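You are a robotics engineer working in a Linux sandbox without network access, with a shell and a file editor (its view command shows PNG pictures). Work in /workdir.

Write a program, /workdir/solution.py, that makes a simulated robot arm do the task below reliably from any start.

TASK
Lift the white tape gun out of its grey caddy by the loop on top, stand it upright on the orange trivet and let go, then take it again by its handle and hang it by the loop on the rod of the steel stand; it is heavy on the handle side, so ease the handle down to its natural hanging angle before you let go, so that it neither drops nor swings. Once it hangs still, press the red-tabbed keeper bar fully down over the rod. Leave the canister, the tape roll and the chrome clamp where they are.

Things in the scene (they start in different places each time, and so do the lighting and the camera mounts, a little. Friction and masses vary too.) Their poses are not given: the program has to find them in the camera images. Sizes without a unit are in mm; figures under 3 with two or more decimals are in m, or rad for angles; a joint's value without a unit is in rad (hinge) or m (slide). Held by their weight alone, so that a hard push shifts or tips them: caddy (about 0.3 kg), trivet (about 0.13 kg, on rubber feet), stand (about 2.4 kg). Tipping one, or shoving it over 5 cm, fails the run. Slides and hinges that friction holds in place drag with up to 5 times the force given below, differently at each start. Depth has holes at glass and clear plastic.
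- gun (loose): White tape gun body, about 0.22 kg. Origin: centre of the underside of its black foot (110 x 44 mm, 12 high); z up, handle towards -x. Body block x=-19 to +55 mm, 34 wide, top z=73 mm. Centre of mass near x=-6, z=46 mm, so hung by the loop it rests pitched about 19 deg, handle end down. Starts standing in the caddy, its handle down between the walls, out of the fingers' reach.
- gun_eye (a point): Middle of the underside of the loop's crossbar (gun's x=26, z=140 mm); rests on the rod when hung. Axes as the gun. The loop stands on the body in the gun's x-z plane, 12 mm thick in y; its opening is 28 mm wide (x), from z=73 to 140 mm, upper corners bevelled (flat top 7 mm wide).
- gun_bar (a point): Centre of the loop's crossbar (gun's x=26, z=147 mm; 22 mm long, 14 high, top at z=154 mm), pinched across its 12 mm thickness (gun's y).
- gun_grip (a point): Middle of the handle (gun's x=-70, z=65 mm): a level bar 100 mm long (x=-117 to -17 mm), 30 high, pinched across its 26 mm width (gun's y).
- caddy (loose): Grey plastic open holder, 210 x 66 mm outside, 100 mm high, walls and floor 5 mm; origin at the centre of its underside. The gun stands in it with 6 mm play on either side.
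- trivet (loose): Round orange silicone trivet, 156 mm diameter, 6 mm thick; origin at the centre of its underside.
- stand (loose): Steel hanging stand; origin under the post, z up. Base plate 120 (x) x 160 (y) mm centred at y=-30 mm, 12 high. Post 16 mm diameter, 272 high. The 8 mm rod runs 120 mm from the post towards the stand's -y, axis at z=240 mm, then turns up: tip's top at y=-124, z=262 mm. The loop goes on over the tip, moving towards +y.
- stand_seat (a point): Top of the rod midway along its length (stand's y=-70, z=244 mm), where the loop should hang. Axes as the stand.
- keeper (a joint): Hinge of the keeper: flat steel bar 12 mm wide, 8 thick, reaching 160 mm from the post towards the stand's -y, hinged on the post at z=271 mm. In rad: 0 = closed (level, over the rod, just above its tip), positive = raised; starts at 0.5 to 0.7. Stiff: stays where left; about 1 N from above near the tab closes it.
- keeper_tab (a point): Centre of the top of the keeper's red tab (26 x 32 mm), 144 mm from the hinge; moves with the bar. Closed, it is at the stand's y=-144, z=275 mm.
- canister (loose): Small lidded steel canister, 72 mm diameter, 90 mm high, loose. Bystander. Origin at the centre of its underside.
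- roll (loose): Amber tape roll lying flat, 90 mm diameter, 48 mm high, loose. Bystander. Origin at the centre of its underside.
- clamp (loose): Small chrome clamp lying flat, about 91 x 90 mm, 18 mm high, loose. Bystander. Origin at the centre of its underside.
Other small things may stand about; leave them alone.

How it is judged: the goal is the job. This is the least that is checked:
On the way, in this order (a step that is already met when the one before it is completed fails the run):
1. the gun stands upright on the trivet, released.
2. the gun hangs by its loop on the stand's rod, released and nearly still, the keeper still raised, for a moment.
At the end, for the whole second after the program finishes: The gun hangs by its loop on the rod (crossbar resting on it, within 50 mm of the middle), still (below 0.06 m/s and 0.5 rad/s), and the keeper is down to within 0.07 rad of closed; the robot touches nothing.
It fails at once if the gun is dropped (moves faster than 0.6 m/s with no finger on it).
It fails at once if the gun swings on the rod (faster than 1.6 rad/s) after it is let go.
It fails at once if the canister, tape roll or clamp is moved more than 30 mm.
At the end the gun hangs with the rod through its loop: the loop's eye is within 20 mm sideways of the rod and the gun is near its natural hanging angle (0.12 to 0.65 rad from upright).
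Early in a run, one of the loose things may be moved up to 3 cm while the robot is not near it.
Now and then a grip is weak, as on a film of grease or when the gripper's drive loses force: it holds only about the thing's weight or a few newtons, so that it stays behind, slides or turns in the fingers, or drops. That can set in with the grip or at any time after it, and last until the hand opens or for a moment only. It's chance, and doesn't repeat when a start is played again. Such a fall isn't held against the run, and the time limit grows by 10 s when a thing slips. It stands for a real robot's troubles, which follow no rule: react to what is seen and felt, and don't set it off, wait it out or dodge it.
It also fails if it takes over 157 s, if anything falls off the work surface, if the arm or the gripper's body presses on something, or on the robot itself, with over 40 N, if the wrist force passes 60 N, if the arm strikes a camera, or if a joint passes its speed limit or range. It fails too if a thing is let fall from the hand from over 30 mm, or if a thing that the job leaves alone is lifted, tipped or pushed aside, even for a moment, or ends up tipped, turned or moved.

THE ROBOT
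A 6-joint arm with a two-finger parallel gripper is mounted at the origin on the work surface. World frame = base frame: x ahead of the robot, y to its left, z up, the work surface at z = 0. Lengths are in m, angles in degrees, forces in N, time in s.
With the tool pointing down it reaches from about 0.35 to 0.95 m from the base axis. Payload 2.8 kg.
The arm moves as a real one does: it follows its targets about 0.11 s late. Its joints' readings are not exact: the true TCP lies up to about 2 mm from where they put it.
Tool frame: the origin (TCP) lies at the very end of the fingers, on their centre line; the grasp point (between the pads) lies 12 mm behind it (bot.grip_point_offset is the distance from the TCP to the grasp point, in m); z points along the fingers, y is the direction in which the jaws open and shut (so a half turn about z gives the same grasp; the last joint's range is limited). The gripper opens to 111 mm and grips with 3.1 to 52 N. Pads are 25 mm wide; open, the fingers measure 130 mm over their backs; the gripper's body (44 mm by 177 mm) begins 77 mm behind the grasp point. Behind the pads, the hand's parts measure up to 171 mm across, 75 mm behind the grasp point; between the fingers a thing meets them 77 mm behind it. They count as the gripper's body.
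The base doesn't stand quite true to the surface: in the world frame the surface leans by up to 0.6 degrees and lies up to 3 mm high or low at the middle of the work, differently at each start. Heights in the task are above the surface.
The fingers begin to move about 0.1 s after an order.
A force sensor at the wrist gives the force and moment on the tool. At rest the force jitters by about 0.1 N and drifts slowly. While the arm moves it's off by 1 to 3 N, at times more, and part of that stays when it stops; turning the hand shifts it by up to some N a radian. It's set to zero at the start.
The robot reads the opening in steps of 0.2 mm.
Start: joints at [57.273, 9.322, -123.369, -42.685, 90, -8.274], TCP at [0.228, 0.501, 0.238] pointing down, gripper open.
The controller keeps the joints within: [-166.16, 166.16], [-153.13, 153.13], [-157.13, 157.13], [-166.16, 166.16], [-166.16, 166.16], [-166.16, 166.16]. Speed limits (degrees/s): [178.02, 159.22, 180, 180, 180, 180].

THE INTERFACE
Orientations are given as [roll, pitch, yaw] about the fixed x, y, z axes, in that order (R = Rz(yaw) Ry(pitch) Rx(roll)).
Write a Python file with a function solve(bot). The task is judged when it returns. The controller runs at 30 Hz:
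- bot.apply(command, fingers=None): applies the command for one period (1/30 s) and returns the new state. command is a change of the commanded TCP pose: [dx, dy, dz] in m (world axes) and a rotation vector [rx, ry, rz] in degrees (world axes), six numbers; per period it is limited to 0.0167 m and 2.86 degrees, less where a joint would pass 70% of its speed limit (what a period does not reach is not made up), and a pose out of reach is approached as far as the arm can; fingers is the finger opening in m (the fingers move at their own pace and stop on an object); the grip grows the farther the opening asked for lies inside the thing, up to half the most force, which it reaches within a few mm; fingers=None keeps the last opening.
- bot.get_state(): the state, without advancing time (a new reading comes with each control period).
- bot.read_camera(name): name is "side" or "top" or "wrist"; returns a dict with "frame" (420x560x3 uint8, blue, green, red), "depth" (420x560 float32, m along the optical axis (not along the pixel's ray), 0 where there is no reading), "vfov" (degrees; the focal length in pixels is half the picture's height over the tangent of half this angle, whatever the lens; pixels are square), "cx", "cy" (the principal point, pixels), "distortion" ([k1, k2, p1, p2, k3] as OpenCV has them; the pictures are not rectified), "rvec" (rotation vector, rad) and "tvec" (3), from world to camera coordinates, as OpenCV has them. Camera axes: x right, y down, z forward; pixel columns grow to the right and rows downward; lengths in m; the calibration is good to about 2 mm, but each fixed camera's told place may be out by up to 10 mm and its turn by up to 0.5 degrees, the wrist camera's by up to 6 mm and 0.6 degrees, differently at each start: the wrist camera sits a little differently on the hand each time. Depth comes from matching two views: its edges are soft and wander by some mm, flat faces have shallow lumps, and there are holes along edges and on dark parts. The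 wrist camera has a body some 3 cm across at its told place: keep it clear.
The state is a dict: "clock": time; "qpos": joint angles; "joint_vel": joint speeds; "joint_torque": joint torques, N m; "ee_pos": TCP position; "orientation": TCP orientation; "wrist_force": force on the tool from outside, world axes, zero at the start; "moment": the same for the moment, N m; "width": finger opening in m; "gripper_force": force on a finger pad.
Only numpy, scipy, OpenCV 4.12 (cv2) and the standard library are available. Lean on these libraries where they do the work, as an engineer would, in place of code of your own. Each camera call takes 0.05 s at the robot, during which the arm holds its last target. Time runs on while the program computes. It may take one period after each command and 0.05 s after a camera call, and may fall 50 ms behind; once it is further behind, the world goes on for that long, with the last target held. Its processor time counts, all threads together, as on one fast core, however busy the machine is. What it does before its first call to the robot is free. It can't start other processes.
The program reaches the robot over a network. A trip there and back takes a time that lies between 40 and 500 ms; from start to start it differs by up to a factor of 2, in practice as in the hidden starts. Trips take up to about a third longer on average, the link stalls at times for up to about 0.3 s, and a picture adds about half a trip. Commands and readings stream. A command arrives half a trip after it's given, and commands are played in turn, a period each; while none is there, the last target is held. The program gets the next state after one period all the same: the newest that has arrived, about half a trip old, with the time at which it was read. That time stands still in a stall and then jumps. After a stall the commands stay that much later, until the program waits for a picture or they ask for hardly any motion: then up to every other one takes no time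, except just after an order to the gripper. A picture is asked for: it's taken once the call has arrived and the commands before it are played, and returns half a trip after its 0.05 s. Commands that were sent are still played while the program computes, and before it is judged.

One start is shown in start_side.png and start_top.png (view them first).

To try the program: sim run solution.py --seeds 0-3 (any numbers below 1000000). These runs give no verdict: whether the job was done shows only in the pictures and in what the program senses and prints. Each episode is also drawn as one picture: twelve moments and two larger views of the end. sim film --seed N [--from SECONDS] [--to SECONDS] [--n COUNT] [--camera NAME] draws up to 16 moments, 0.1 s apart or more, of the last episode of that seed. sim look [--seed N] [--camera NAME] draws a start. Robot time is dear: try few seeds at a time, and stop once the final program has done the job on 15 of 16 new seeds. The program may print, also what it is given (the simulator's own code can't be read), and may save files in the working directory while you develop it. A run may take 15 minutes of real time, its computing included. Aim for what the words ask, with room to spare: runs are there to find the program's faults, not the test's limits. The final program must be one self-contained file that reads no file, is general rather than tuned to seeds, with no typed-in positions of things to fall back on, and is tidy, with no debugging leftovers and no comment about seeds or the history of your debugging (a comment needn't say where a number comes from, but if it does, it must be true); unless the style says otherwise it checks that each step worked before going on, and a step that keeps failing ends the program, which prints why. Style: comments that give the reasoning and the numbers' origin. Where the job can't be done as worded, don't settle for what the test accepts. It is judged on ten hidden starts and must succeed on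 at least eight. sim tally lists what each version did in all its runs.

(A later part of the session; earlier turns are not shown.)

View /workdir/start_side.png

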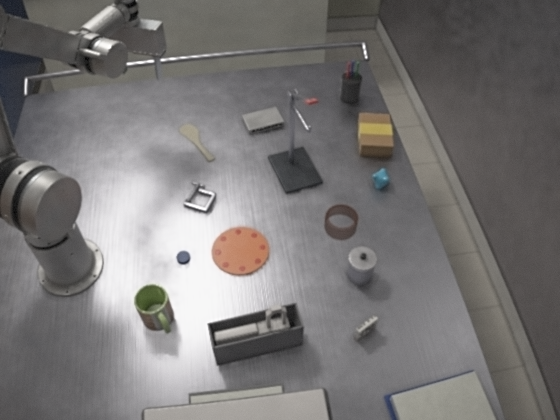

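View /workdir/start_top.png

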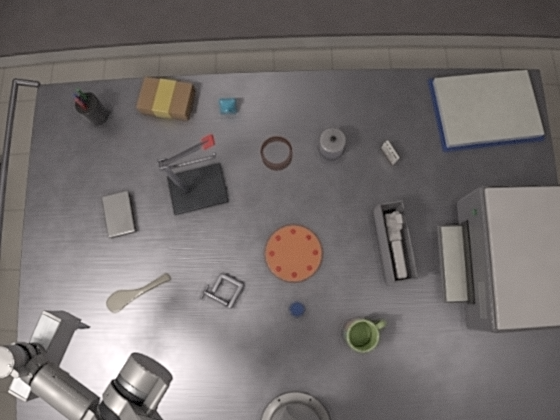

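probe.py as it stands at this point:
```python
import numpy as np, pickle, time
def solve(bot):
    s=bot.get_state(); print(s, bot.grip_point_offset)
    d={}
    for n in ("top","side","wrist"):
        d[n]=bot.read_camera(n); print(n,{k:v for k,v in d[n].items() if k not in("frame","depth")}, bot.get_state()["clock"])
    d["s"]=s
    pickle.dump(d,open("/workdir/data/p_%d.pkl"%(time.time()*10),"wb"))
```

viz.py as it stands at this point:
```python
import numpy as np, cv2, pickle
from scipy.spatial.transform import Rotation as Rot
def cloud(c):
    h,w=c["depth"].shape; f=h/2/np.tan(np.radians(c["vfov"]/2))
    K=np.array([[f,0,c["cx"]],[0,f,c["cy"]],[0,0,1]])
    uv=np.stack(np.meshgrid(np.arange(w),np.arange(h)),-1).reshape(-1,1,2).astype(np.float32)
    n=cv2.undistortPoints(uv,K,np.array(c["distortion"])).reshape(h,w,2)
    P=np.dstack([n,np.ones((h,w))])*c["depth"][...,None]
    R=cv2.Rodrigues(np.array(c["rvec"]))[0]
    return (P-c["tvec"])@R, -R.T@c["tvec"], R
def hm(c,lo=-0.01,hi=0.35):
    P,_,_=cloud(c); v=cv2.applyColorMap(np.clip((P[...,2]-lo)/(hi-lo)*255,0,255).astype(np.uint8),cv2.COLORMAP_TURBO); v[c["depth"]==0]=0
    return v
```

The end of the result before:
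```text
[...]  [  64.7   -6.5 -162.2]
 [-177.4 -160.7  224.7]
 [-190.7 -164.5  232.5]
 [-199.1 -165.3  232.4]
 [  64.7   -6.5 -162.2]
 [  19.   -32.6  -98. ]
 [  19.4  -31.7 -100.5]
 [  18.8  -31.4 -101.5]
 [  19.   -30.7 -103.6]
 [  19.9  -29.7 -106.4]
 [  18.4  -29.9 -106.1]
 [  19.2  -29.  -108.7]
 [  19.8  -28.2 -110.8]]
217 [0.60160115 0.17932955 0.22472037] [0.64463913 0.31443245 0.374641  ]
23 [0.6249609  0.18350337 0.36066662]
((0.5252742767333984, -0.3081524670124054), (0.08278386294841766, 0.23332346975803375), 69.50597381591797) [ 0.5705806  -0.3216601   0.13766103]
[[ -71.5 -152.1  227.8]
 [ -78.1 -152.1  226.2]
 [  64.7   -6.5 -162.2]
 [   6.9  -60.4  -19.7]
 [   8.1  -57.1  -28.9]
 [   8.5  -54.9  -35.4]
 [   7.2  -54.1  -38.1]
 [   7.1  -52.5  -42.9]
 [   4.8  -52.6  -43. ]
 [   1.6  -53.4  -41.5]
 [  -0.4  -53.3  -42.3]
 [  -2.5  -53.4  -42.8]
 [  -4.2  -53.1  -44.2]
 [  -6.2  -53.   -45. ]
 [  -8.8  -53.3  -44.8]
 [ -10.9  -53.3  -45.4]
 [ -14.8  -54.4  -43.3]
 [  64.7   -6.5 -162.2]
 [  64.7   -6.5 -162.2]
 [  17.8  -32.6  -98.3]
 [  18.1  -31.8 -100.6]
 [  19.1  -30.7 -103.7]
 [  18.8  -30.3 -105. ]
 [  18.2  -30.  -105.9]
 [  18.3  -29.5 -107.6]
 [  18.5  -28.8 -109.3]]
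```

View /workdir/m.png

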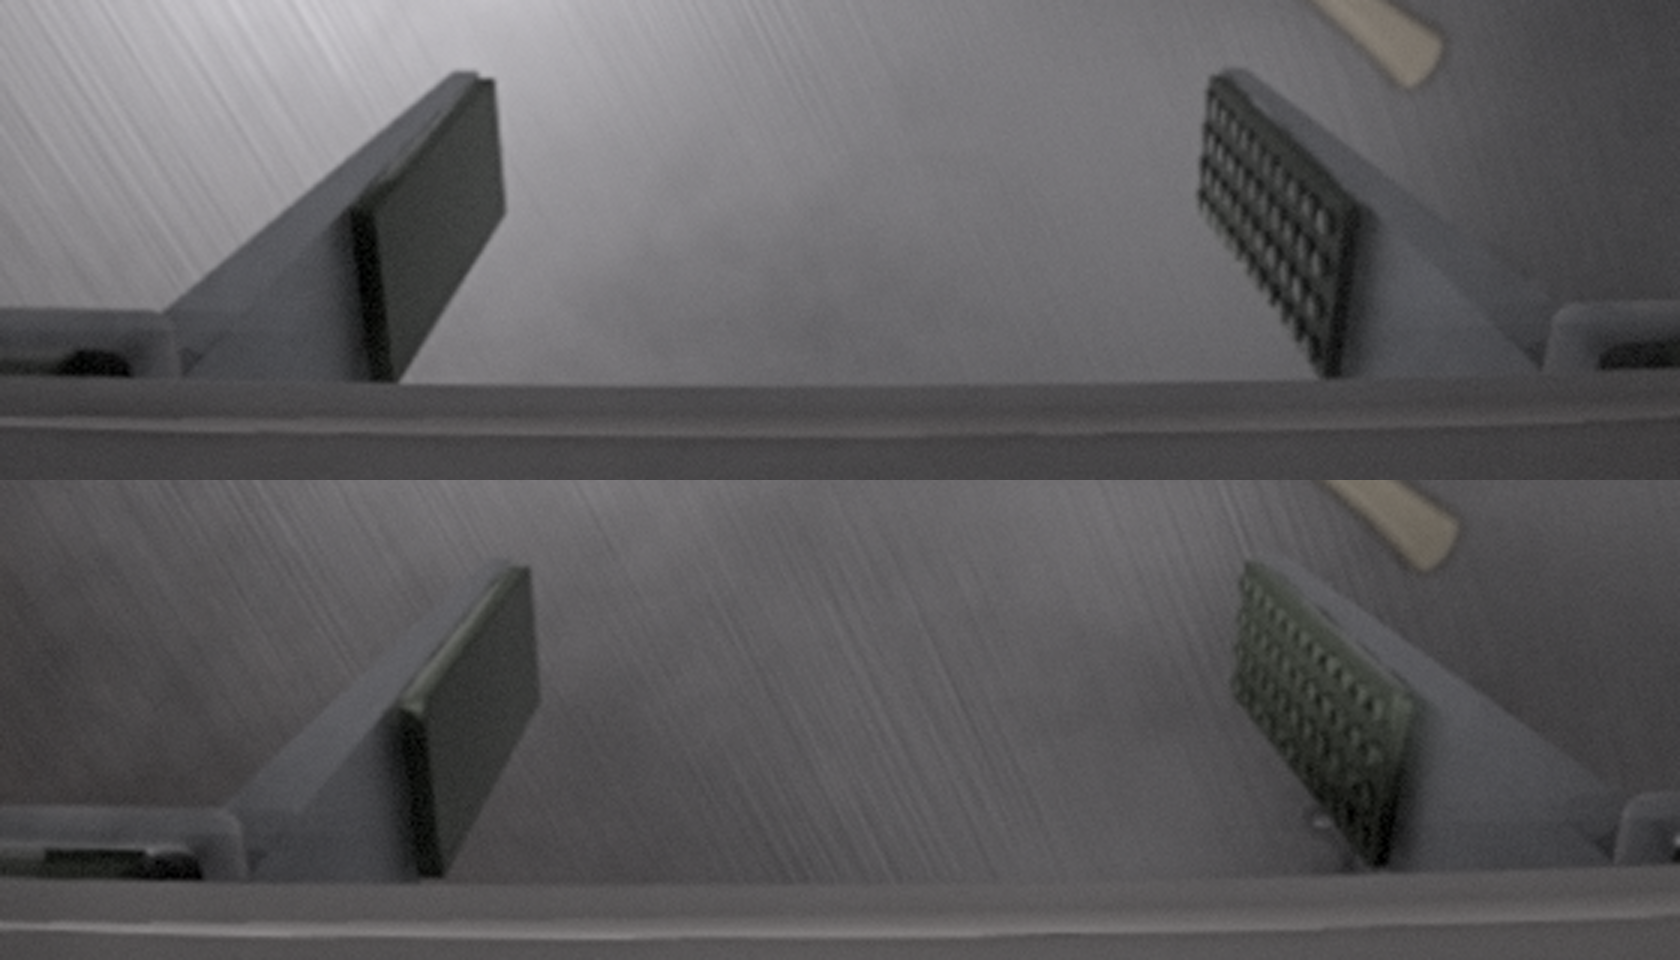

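```bash
cd /workdir; cat > probe.py <<'E'
import numpy as np, pickle, time, cv2
from scipy.spatial.transform import Rotation as Rot
def cloud(c):
    h,w=c["depth"].shape; f=h/2/np.tan(np.radians(c["vfov"]/2))
    K=np.array([[f,0,c["cx"]],[0,f,c["cy"]],[0,0,1]])
    uv=np.stack(np.meshgrid(np.arange(w),np.arange(h)),-1).reshape(-1,1,2).astype(np.float32)
    n=cv2.undistortPoints(uv,K,np.array(c["distortion"])).reshape(h,w,2)
    P=np.dstack([n,np.ones((h,w))])*c["depth"][...,None]
    R=cv2.Rodrigues(np.array(c["rvec"]))[0]
    return (P-c["tvec"])@R
def down(yaw,tilt=0): return Rot.from_euler('z',yaw,degrees=True)*Rot.from_euler('y',-tilt,degrees=True)*Rot.from_euler('x',180,degrees=True)
def solve(bot):
    s=bot.get_state(); D={'views':[], 'log':[]}
    cmd=[s['ee_pos'].copy(),Rot.from_euler('xyz',s['orientation'],degrees=True)]
    def ap(c,f=None):
        s=bot.apply(c,f); D['log'].append((s,cmd[0].copy())); return s
    def move(p,R,v=0.3,w=70):
        dp=np.array(p)-cmd[0]; dr=(R*cmd[1].inv()).as_rotvec(degrees=True)
        n=int(30*max(1.57*np.linalg.norm(dp)/v,1.57*np.linalg.norm(dr)/w,0.4))
        u=np.diff(0.5-0.5*np.cos(np.linspace(0,np.pi,n+1)))
        for k in u: cmd[0]=cmd[0]+dp*k; ap(np.r_[dp*k,dr*k])
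        cmd[1]=R
    def look(tag):
        for i in range(8): ap(np.zeros(6))
        c=bot.read_camera('wrist'); s=ap(np.zeros(6)); D['views'].append((tag,c,s,cmd[0].copy(),cmd[1].as_quat()))
        print(tag,s['clock'],np.round((s['ee_pos']-cmd[0])*1000,1),np.round(s['wrist_force'],2),np.round(s['qpos']))
        return c
    top=D['top']=bot.read_camera('top'); look('start')
    P=cloud(top); hsv=cv2.cvtColor(top['frame'],cv2.COLOR_BGR2HSV); ok=top['depth']>0
    m=(P[...,2]>0.22)&ok&(P[...,0]>0.4)&(abs(P[...,1])<0.4); st=P[m].mean(0)
    m=(P[...,2]>0.12)&ok&(P[...,0]>0.4)&(P[...,0]<0.7)&(P[...,1]<-0.1)&(P[...,1]>-0.38); g=np.median(P[m],0)
    print(st,g)
    move([0.35,0.35,0.40],down(30))
    for tag,tilt,d in (('st45',45,0.16),('st25',25,0.16),('st60',60,0.12)):
        R=down(10,tilt); move(np.array([st[0],st[1]+0.01,0.27])-R.apply([0,0,d]),R); look(tag)
    move([0.46,0.0,0.3],down(0))
    move([0.46,0.0,0.15],down(0)); look('tr0')
    move([0.46,0.0,0.15],down(90)); look('tr90')
    move([0.46,0.0,0.15],down(-90)); look('tr-90')
    R=down(0,35);move([0.43,0.0,0.15],R); look('trt')
    move([g[0]-0.04,g[1],0.28],down(0)); look('g0')
    move([g[0]-0.03,g[1],0.20],down(0)); look('g1')
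    move([g[0]-0.03,g[1],0.21],down(90)); look('g90')
    move([g[0]-0.03,g[1],0.21],down(0,20)); 
    for i in range(30): ap(np.zeros(6),0.0)
    look('closed')
    pickle.dump(D,open("/workdir/data/q_%d.pkl"%(time.time()*10),"wb"))
E
sim run probe.py --seeds 0-2; ls data
```

```text
seed 0: ran (37.4 s)
  peaks (forces smoothed over 0.04 s; joint_speed as a share of its limit): {'wrist_N': 2.11, 'joint_speed': 0.7}
  printed:
    start 1.7083 [-0. -0. -0.] [0.06 0.01 0.06] [  57.    9. -123.  -43.   90.   -8.]
    [0.61824056 0.26618246 0.28956808] [ 0.56908558 -0.32098039  0.13817196]
    st45 5.2333 [-5.5  4.6  1.3] [ 2.76 -3.35  3.78] [  23.   10. -140. -102.   81.    9.]
    st25 6.7667 [-12.9   2.3  -4.5] [ 3.46 -3.07  2.24] [  21.    1. -123.  -60.   85.    9.]
    st60 8.6833 [-2.4  5.4 14.8] [ 2.18 -3.36  4.2 ] [  24.   31. -141. -136.   79.    7.]
    tr0 11.95 [ 2.5 24.5 15.6] [ 4.54 -3.85 -0.45] [  -7.   10. -141.  -58.   90.   -9.]
    tr90 15.1333 [ 2.4 24.4 15.6] [-2.56 -0.02 -0.08] [  -6.   10. -141.  -61.   88.  -97.]
    tr-90 20.3167 [ 2.3 24.5 15.4] [  0.43 -10.36   0.07] [  -8.   10. -142.  -63.   92.   81.]
    trt 23.5917 [43.4 29.1 12.7] [ 3.73 -3.78  3.06] [  -8.   55. -157. -155.   95.   -9.]
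    g0 26.625 [42.3 29.8 12.5] [ 4.   -3.95 -0.17] [ -34.   16. -102.  -27.   89.  -35.]
    g1 28.2667 [42.9 28.4 13. ] [ 3.89 -3.66 -0.5 ] [ -33.   24. -107.  -39.   89.  -35.]
    g90 31.4083 [43.5 30.3 13. ] [-2.43  0.   -0.08] [ -33.   23. -109.  -42.   88. -125.]
    closed 35.575 [42.9 29.  12.8] [ 4.18 -3.79  1.96] [ -37.   24. -121.  -70.  101.  -38.]
seed 1: ran (33.67 s, 0.08 s of it while the program computed)
  peaks (forces smoothed over 0.04 s; joint_speed as a share of its limit): {'wrist_N': 1.96, 'joint_speed': 0.7}
  printed:
    start 1.3417 [-0. -0. -0.] [ 0.02 -0.    0.11] [  57.    9. -123.  -43.   90.   -8.]
    [0.62256101 0.22546886 0.28656647] [ 0.54165782 -0.20684553  0.13523729]
    st45 4.6417 [-4.8  5.3  1.4] [-4.69 -0.76 -2.01] [  17.    9. -143. -104.   85.    5.]
    st25 6.0167 [-13.4   4.1  -5.1] [-4.52 -0.41 -1.18] [  16.   -1. -125.  -62.   87.    5.]
    st60 7.6667 [-0.9  5.6 15.8] [-4.67 -1.17 -2.57] [  18.   31. -144. -138.   84.    4.]
    tr0 10.6667 [ 5.2 27.  17.1] [-3.72 -0.07  0.09] [  -7.   10. -141.  -60.   91.   -8.]
    tr90 13.6083 [ 5.2 26.6 18. ] [1.39 1.38 0.12] [  -6.   10. -141.  -60.   89.  -98.]
    tr-90 18.5667 [ 5.  26.6 16.9] [-5.53  4.52  0.29] [  -7.   10. -142.  -63.   91.   82.]
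    trt 21.625 [42.6 31.3 13.2] [-4.99 -0.3  -1.47] [  -8.   57. -157. -158.   95.   -8.]
    g0 23.8167 [33.6 59.7 -6.4] [-3.89 -0.42 -0.05] [ -24.    6. -123.  -42.   92.  -26.]
    g1 25.1417 [34.6 58.9 -5.2] [-3.55 -0.22  0.04] [ -24.   17. -127.  -57.   92.  -25.]
    g90 28.075 [34.3 59.7 -5.9] [ 1.45  1.29 -0.06] [ -25.   15. -122.  -46.   93. -116.]
    closed 32.0 [34.4 59.4 -5.8] [-4.64 -0.43 -0.73] [ -28.   25. -140.  -96.  101.  -27.]
seed 2: ran (33.91 s)
  peaks (forces smoothed over 0.04 s; joint_speed as a share of its limit): {'wrist_N': 1.9, 'joint_speed': 0.7}
  printed:
    start 1.2917 [ 0. -0.  0.] [-0.02 -0.02  0.1 ] [  57.    9. -123.  -43.   90.   -8.]
    [0.61499438 0.22212017 0.2922358 ] [ 0.55038212 -0.31450984  0.13733942]
    st45 4.5833 [-6.3  7.   1.4] [-1.08 -0.66  0.25] [  18.    7. -144. -103.   85.    5.]
    st25 5.9333 [-14.9   6.1  -5.1] [-1.47 -1.18 -0.13] [  16.   -2. -126.  -61.   88.    5.]
    st60 7.5333 [-1.9  7.4 16.6] [-1.32 -1.05 -0.1 ] [  18.   29. -145. -137.   84.    4.]
    tr0 10.5833 [ 3.2 29.1 16.8] [-0.99 -1.14 -0.14] [  -7.    9. -140.  -58.   91.   -8.]
    tr90 13.525 [ 3.3 28.7 17.8] [0.15 0.33 0.12] [  -6.   10. -141.  -60.   89.  -97.]
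    tr-90 18.425 [ 3.3 28.8 17.7] [-2.6   0.71  0.28] [  -7.   10. -142.  -63.   91.   81.]
    trt 21.4333 [43.5 34.1 14.9] [-1.45 -0.79 -0.17] [  -8.   55. -157. -155.   94.   -8.]
    g0 24.1583 [42.9 34.8 14.5] [-1.15 -0.67  0.29] [ -34.   13. -106.  -28.   89.  -36.]
    g1 25.4333 [43.4 34.  14.9] [-1.41 -0.88 -0.06] [ -33.   21. -111.  -40.   89.  -35.]
    g90 28.35 [43.5 35.2 14.7] [0.18 0.41 0.07] [ -33.   20. -112.  -43.   89. -125.]
    closed 32.2667 [43.3 34.6 14.7] [-1.28 -0.88 -0.14] [ -38.   22. -125.  -72.  101.  -38.]
seed 0 drawn, picture: /workdir/pics/film_5_0.png
seed 1 drawn, picture: /workdir/pics/film_5_1.png
seed 2 drawn, picture: /workdir/pics/film_5_2.png
3 run
p_17992244493.pkl
p_17992244509.pkl
q_17992246069.pkl
q_17992246103.pkl
q_17992246107.pkl
```

```bash
cd /workdir; python3 -c "
from viz import *
import glob
D=pickle.load(open(sorted(glob.glob('data/q_*'))[1],'rb'))
V={v[0]:v[1] for v in D['views']}
rows=[]
for tags in (('st45','st25','st60'),('g0','g1','closed')):
  rows+= [np.hstack([V[t]['frame'] for t in tags]),np.hstack([hm(V[t],-0.01,0.38 if t[0]=='s' else 0.18) for t in tags])]
cv2.imwrite('m.png',np.vstack(rows))
"
```

View /workdir/m.png

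View /workdir/pics/film_5_0.png

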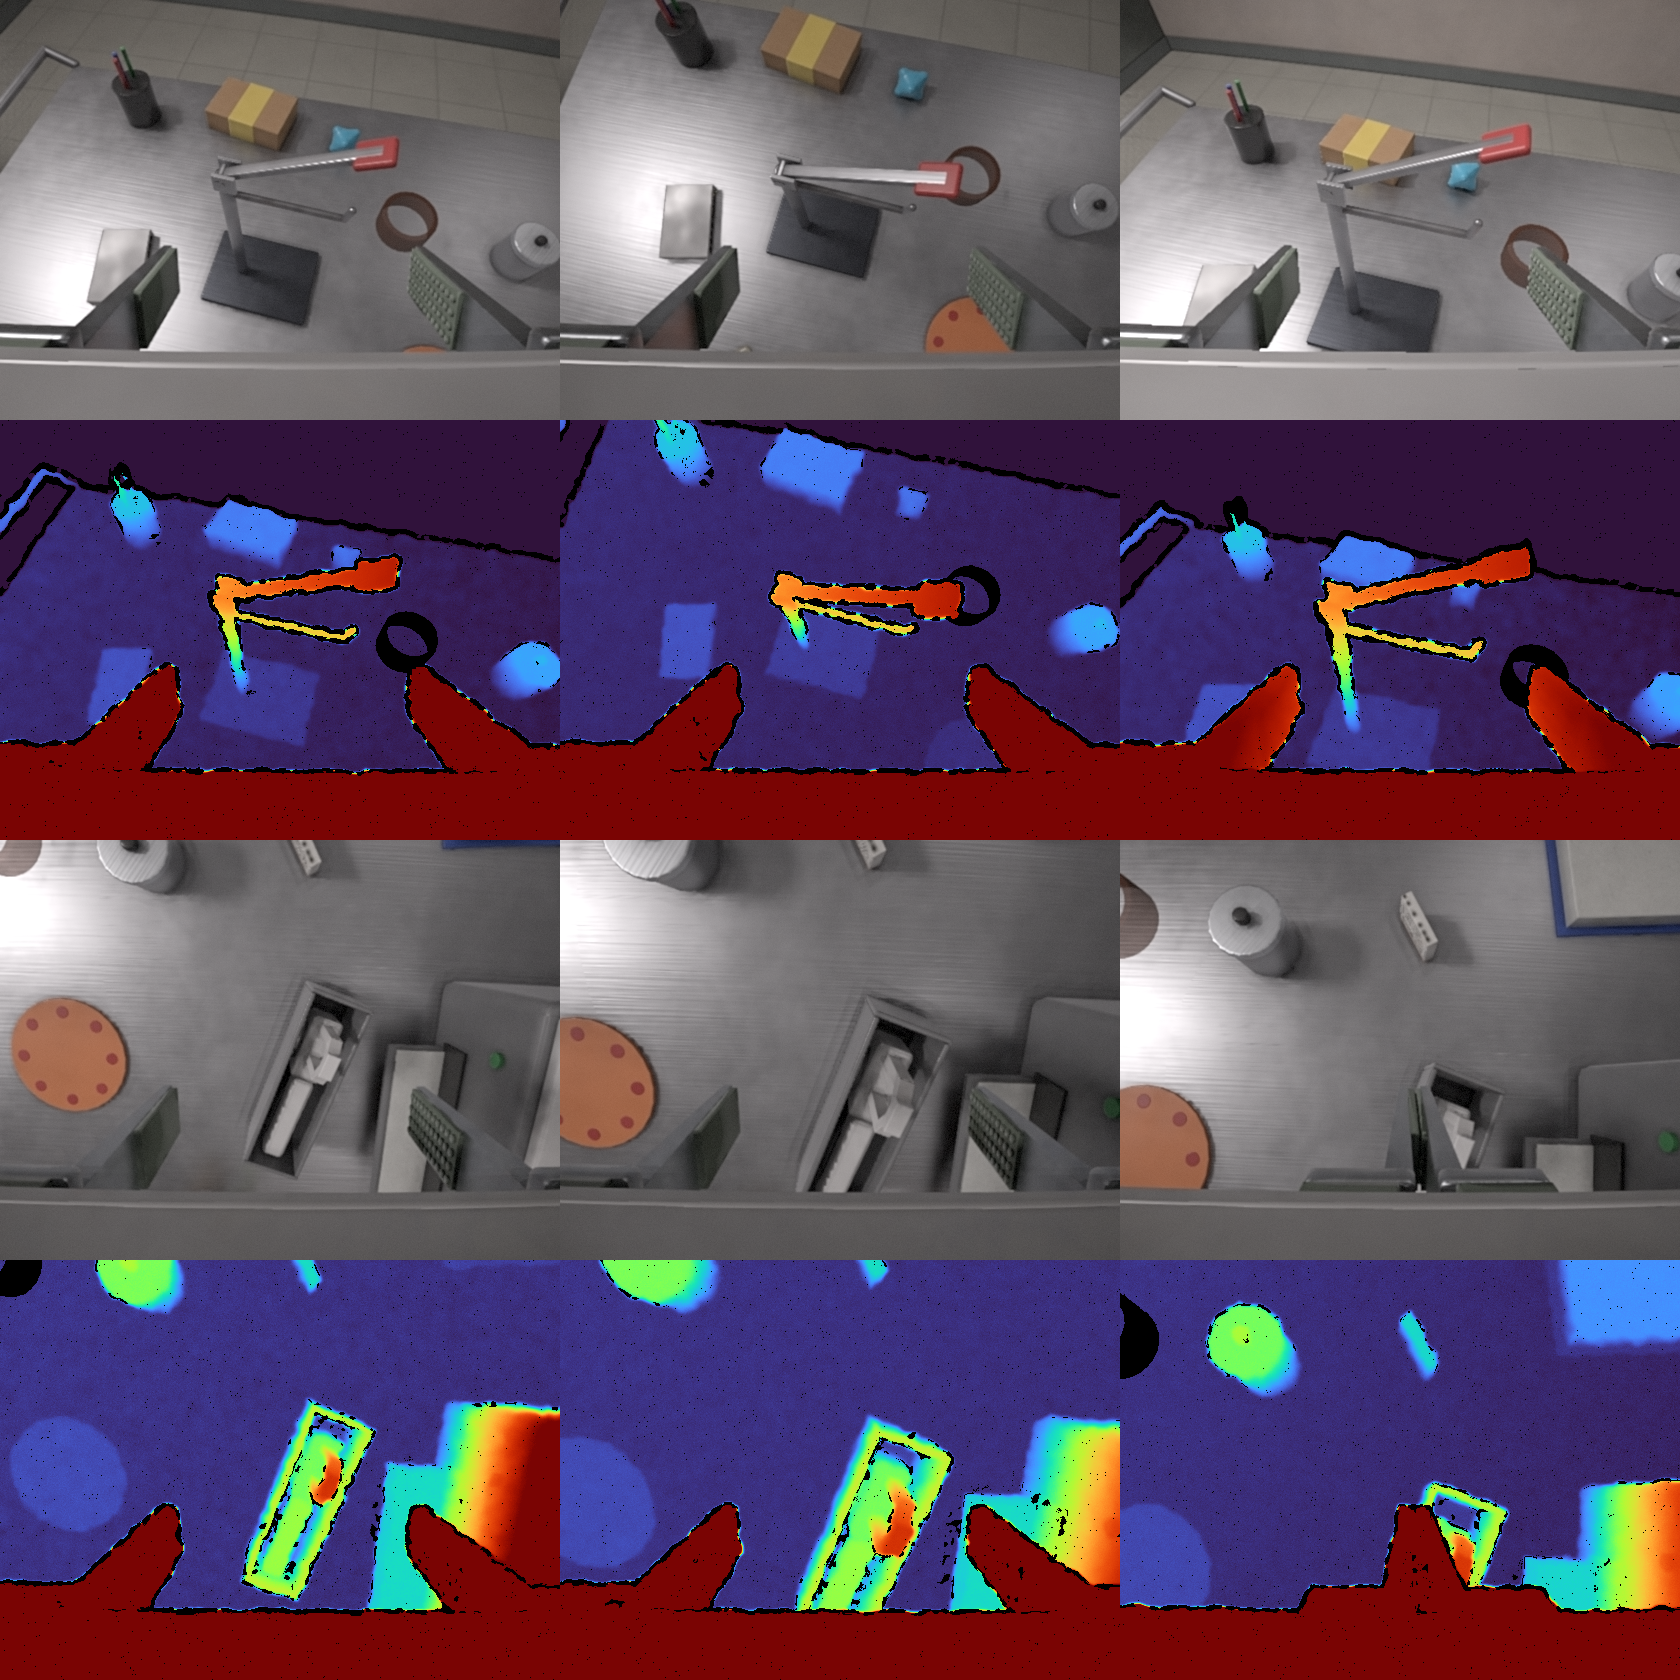

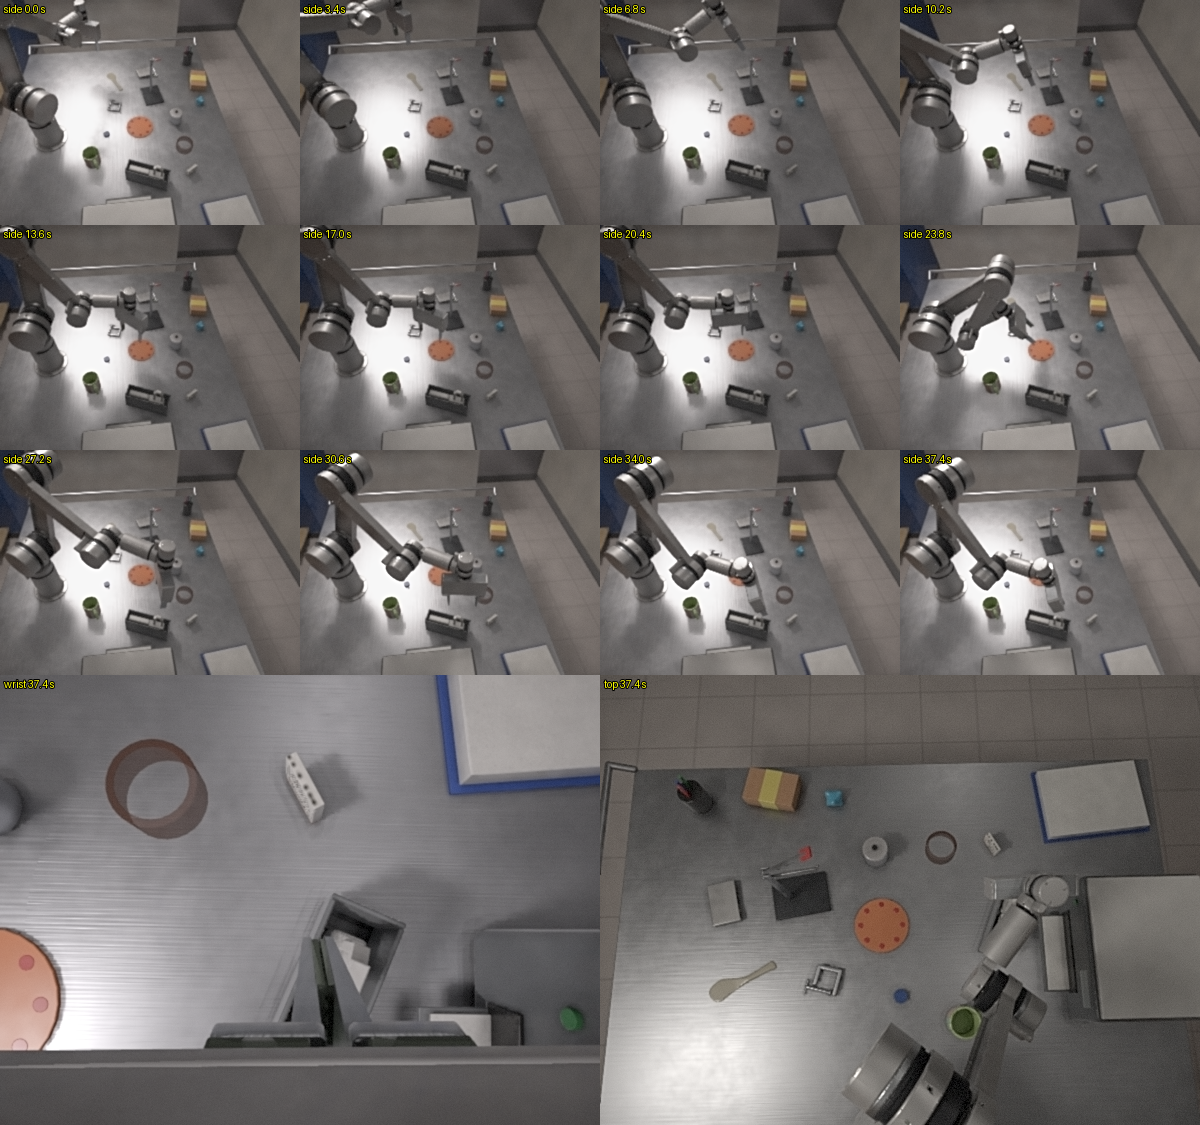

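```bash
cd /workdir; cat > kin.py <<'E'
from viz import *
import glob
from scipy.optimize import least_squares
L=[s for f in glob.glob('data/q_*') for s,_ in pickle.load(open(f,'rb'))['log']][::9]
Q=np.radians([s['qpos'] for s in L]);P=np.array([s['ee_pos'] for s in L]);R=Rot.from_euler('xyz',[s['orientation'] for s in L],degrees=True)
import itertools
# orientation structure
best=[]
for sg in itertools.product((1,-1),repeat=3):
  for ax5 in 'xz':
   for s5 in (1,-1):
    for off in (0,90,180,270):
     for ax6 in 'xyz':
      for s6 in (1,-1):
        A=Rot.from_euler('z',Q[:,0])*Rot.from_euler('y',Q[:,1:4]@sg)*Rot.from_euler(ax5,s5*Q[:,4])*Rot.from_euler(ax6,s6*Q[:,5])
        E=A.inv()*R; best.append(((E*E.mean().inv()).magnitude().mean(),sg,ax5,s5,ax6,s6,E.mean().as_matrix().round(2)))
     break
best.sort(key=lambda x:x[0]); print(best[0]); _,sg,ax5,s5,ax6,s6,_=best[0]
R1=Rot.from_euler('z',Q[:,0]);R2=R1*Rot.from_euler('y',Q[:,1]*sg[0]);R3=R2*Rot.from_euler('y',Q[:,2]*sg[1]);R4=R3*Rot.from_euler('y',Q[:,3]*sg[2]);R5=R4*Rot.from_euler(ax5,s5*Q[:,4])
A=np.concatenate([np.tile(np.eye(3),(len(Q),1,1))]+[r.as_matrix() for r in (R1,R2,R3,R4,R5)],2).reshape(-1,18)
x=np.linalg.lstsq(A,P.ravel(),rcond=1e-6)[0];print(x.reshape(6,3).round(4),np.abs(A@x-P.ravel()).max())
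E
python3 kin.py
```

```text
(np.float64(4.713520018673183e-16), (1, -1, 1), 'z', 1, 'y', -1, array([[ 0., -1.,  0.],
       [-0., -0., -1.],
       [ 1.,  0., -0.]]))
[[ 0.      0.      0.1487]
 [-0.      0.0198  0.1487]
 [ 0.      0.0198  0.4162]
 [ 0.      0.0198  0.3506]
 [-0.      0.0198  0.1096]
 [ 0.     -0.2319  0.1096]] 7.216449660063518e-16
```

```bash
cd /workdir; cat > cal.py <<'E'
from viz import *
import glob
from scipy.optimize import least_squares
def cam(c):
    P,C,R=cloud(c); return (P-C)@R.T
outs=[]
for f in sorted(glob.glob('data/q_*')):
    D=pickle.load(open(f,'rb')); V=[]
    for tag,c,s,_,_ in D['views']:
        P,C,R=cloud(c); Rt=Rot.from_euler('xyz',s['orientation'],degrees=True).as_matrix()
        if tag=='start': Rc=Rt.T@R.T; tc=Rt.T@(C-s['ee_pos']); print(Rot.from_matrix(Rc).as_euler('xyz',degrees=True),tc)
        Pc=cam(c); m=(abs(P[...,2])<0.008)&(c['depth']>0)&(c['depth']<0.6)&(P[...,0]<0.8)
        hsv=cv2.cvtColor(c['frame'],cv2.COLOR_BGR2HSV); o=((hsv[...,1]>80)&((hsv[...,0]<18)|(hsv[...,0]>170))).astype('u1')
        m&=o==0
        rim=None
        if tag in('tr0','tr90','tr-90','g0','trt'):
            cs=max(cv2.findContours(o,cv2.RETR_EXTERNAL,cv2.CHAIN_APPROX_NONE)[0],key=len)[:,0]
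            near=cv2.dilate(((c['depth']<0.2)&(c['depth']>0)).astype('u1'),np.ones((15,15)))
            cs=cs[(near[cs[:,1],cs[:,0]]==0)&(c['depth'][cs[:,1],cs[:,0]]>0)&(cs[:,0]>2)]
            rim=Pc[cs[:,1],cs[:,0]]; rim=(rim/rim[:,2:])[::3]
        V.append((R,C,Pc[m][::300],rim))
    def res(x):
        dR=Rot.from_rotvec(x[:3]).as_matrix(); r=[]
        for R,C,T,rim in V:
            Cw=C+R.T@x[3:6]; W=(T*(1+x[12]))@dR.T@R+Cw; r.append(W[:,2]-x[6]-x[7]*W[:,0]-x[8]*W[:,1])
            if rim is not None:
                d=rim@dR.T@R; n=np.array([-x[7],-x[8],1]); t=(x[6]+0.005-Cw@n)/(d@n); W=Cw+d*t[:,None]
                r.append(np.linalg.norm(W[:,:2]-x[9:11],axis=1)-x[11])
        return np.concatenate(r)
    o=least_squares(res,np.r_[np.zeros(9),0.47,0,0.078,0],loss='cauchy',f_scale=0.001); x=o.x
    print('rot',np.degrees(x[:3]).round(2),'t(tool)',(Rc@x[3:6]*1000).round(1),x[6:].round(4),np.median(abs(o.fun)))
    dR=Rot.from_rotvec(x[:3]).as_matrix()
    ims=[]
    for k in (0,-1):
      c=D['views'][k][1]; m=(c['depth']>0)&(c['depth']<0.19); G=((cam(c)[m]*(1+x[12]))@dR.T+x[3:6])@Rc.T+tc
      for a,b in ((1,2),(0,2)):
        im=np.full((420,450 if a==1 else 200,3),255,'u1'); cx=im.shape[1]//2
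        for g in range(-120,121,10): cv2.line(im,(cx+g*3,0),(cx+g*3,420),(200,200,255) if g else (0,0,255)); cv2.line(im,(0,390+g*3),(450,390+g*3),(200,200,255) if g else (0,0,255))
        u=(G[:,a]*3000+cx).astype(int);v=(G[:,b]*3000+390).astype(int);ok=(u>=0)&(u<im.shape[1])&(v>=0)&(v<420); im[v[ok],u[ok]]=0; ims.append(im)
    outs.append(np.hstack(ims))
    pickle.dump(x,open(f.replace('q_','cal_'),'wb'))
cv2.imwrite('m.png',np.vstack(outs))
E
python3 cal.py
```

View /workdir/m.png

```text
[-1.34821527e+01 -1.71538813e-02  9.00577788e+01] [ 0.06473353 -0.00649268 -0.1622218 ]
rot [ 0.14  0.17 -0.05] t(tool) [2.6 3.6 1.5] [ 0.0032 -0.0087 -0.0007  0.4962 -0.0563  0.0776  0.0024] 0.0005225247114079117
[-1.34835874e+01 -1.74428236e-02  9.00577762e+01] [ 0.06473223 -0.00649514 -0.16221012]
rot [-0.02 -0.13 -0.45] t(tool) [ 4.9 -0.9 -0.4] [-0.0028  0.0014  0.0069  0.4825  0.0062  0.078   0.0054] 0.00057304918748369
[-1.34807144e+01 -1.67628575e-02  9.00560550e+01] [ 0.06473844 -0.00649507 -0.16223569]
rot [0.13 0.49 0.03] t(tool) [ 3.2 -2.9  2.1] [ 1.900e-03 -4.000e-04  5.100e-03  5.138e-01  3.890e-02  7.740e-02
  2.300e-03] 0.0005312897813483639
```

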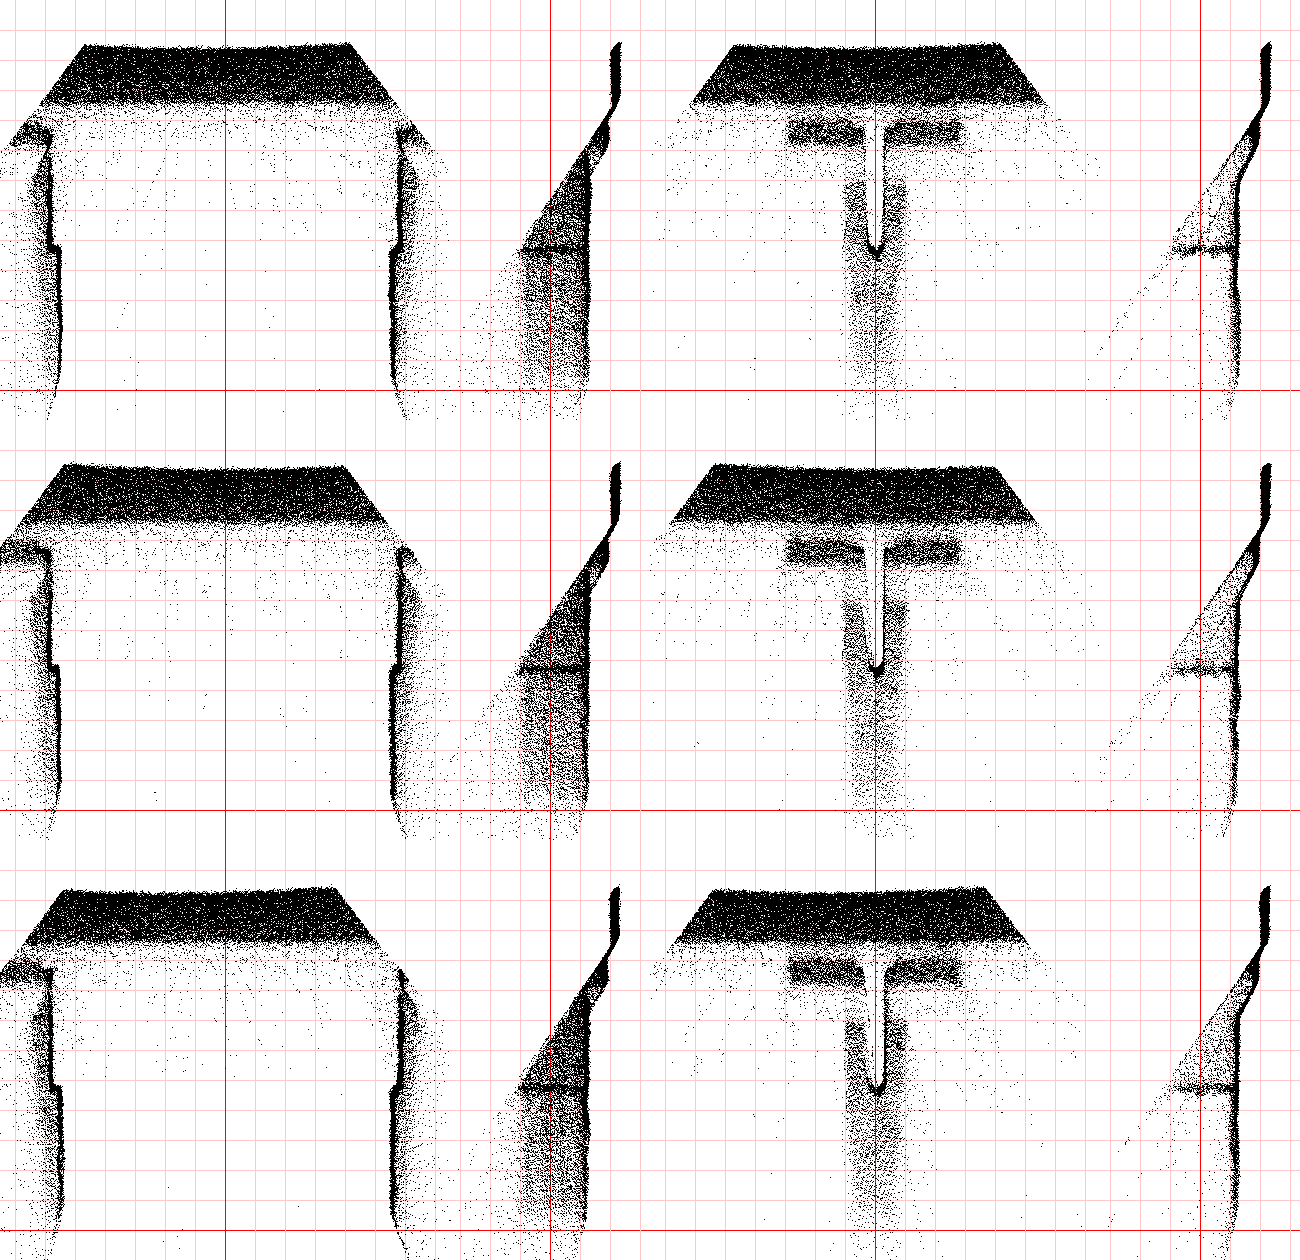

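```bash
cd /workdir; cat > cal2.py <<'E'
from viz import *
import glob
def cam(c):
    P,C,R=cloud(c); return (P-C)@R.T
def plot(G,axes,rng,sc,col=None):
    a,b=axes;(a0,a1),(b0,b1)=rng; im=np.full((int((b1-b0)*sc),int((a1-a0)*sc),3),255,'u1')
    for g in range(-400,401,10):
        c=(220,220,255) if g%50 else (120,120,255)
        cv2.line(im,(int((g-a0)*sc),0),(int((g-a0)*sc),9999),c); cv2.line(im,(0,int((b1-g)*sc)),(9999,int((b1-g)*sc)),c)
    u=((G[:,a]*1000-a0)*sc).astype(int);v=((b1-G[:,b]*1000)*sc).astype(int);ok=(u>=0)&(u<im.shape[1])&(v>=0)&(v<im.shape[0]); im[v[ok],u[ok]]=0 if col is None else col[ok]
    return im
if __name__=='__main__':
  rows=[]
  for f in sorted(glob.glob('data/q_*')):
    D=pickle.load(open(f,'rb')); x=pickle.load(open(f.replace('q_','cal_'),'rb')); dR=Rot.from_rotvec(x[:3]).as_matrix()
    tag,c,s,_,_=D['views'][0]
    P,C,R=cloud(c); Rt=Rot.from_euler('xyz',s['orientation'],degrees=True).as_matrix(); Rc=Rt.T@R.T; tc=Rt.T@(C-s['ee_pos'])
    for k in (0,4,8):
        c=D['views'][k][1]; G=cam(c)@Rc.T+tc; ok=c['depth']>0
        body=ok&(G[...,2]<-0.095)&(abs(G[...,1])<0.035); dx=0.022-np.median(G[body][:,0])
        pad=ok&(G[...,2]>-0.04)&(G[...,2]<-0.01)&(abs(G[...,0]+dx)<0.007)&(abs(G[...,1])<0.07)
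        l,r=np.median(G[pad&(G[...,1]<0)][:,1]),np.median(G[pad&(G[...,1]>0)][:,1])
        near=ok&(c['depth']<0.12); rows_=near[:,220:340].argmax(0); d=G[rows_+0,np.arange(220,340)]-tc
        z=np.median(tc[2]+d[:,2]*(0.022-dx-tc[0])/d[:,0])
        true=lambda p:(((np.array(p)-tc)@Rc*(1+x[12]))@dR.T+x[3:6])@Rc.T+tc-p
        print('dx %.1f dy %.1f w %.1f z %.1f'%(dx*1e3,-(l+r)*500,(r-l)*1e3,z*1e3),(true([0,0,0])*1e3).round(1),(true([0.03,0,.1])*1e3).round(1), 'zsum %.1f'%((z+true([0,0,0])[2])*1e3))
    W={}
    for tag,c,s,_,_ in D['views']:
        P,C,R=cloud(c); m=c['depth']>0.2; W[tag]=((cam(c)[m]*(1+x[12]))@dR.T+x[3:6])@R+C; W[tag][:,2]-=x[6]+W[tag][:,:2]@x[7:9]
    G=np.vstack([W[t] for t in('g0','g1','g90')]); G=G[(G[:,1]>-0.38)&(G[:,1]<-0.1)&(G[:,0]>0.37)&(G[:,0]<0.66)]
    top=G[(G[:,2]>0.145)&(G[:,2]<0.165)]; o=np.median(top,0); H=G[(G[:,2]>0.06)&(np.linalg.norm(G[:,:2]-o[:2],axis=1)<0.17)]
    (cx,cy),(w,h),a=cv2.minAreaRect(H[:,:2].astype('f4')); a=a if w>h else a+90; a=(a+90)%180-90
    G=(G-[o[0],o[1],0])@Rot.from_euler('z',a,degrees=True).as_matrix()+[0.026,0,-0.005]
    rows.append(np.hstack([plot(G[abs(G[:,1])<0.015],(0,2),((-150,100),(-10,170)),3),plot(G[G[:,2]>0.06],(0,1),((-150,100),(-90,90)),3)]))
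  cv2.imwrite('m.png',np.vstack(rows))
E
python3 cal2.py
```

View /workdir/m.png

```text
dx 2.7 dy 3.6 w 110.6 z -97.2 [2.8 4.1 2.1] [3.2 4.3 2.2] zsum -95.1
dx 2.7 dy 3.6 w 110.6 z -97.0 [2.8 4.1 2.1] [3.2 4.3 2.2] zsum -94.9
dx 2.7 dy 3.7 w 110.6 z -96.9 [2.8 4.1 2.1] [3.2 4.3 2.2] zsum -94.9
dx 4.8 dy -1.1 w 110.7 z -95.2 [ 4.6 -1.1  0.5] [ 4.7 -1.7  1. ] zsum -94.7
dx 4.8 dy -1.1 w 110.7 z -95.2 [ 4.6 -1.1  0.5] [ 4.7 -1.7  1. ] zsum -94.7
dx 4.8 dy -1.1 w 110.7 z -95.2 [ 4.6 -1.1  0.5] [ 4.7 -1.7  1. ] zsum -94.7
dx 3.6 dy -2.3 w 110.3 z -97.9 [ 3.4 -1.4  2.5] [ 3.7 -0.6  2.7] zsum -95.4
dx 3.6 dy -2.2 w 110.6 z -98.0 [ 3.4 -1.4  2.5] [ 3.7 -0.6  2.7] zsum -95.4
dx 3.6 dy -2.1 w 110.3 z -98.3 [ 3.4 -1.4  2.5] [ 3.7 -0.6  2.7] zsum -95.7
```

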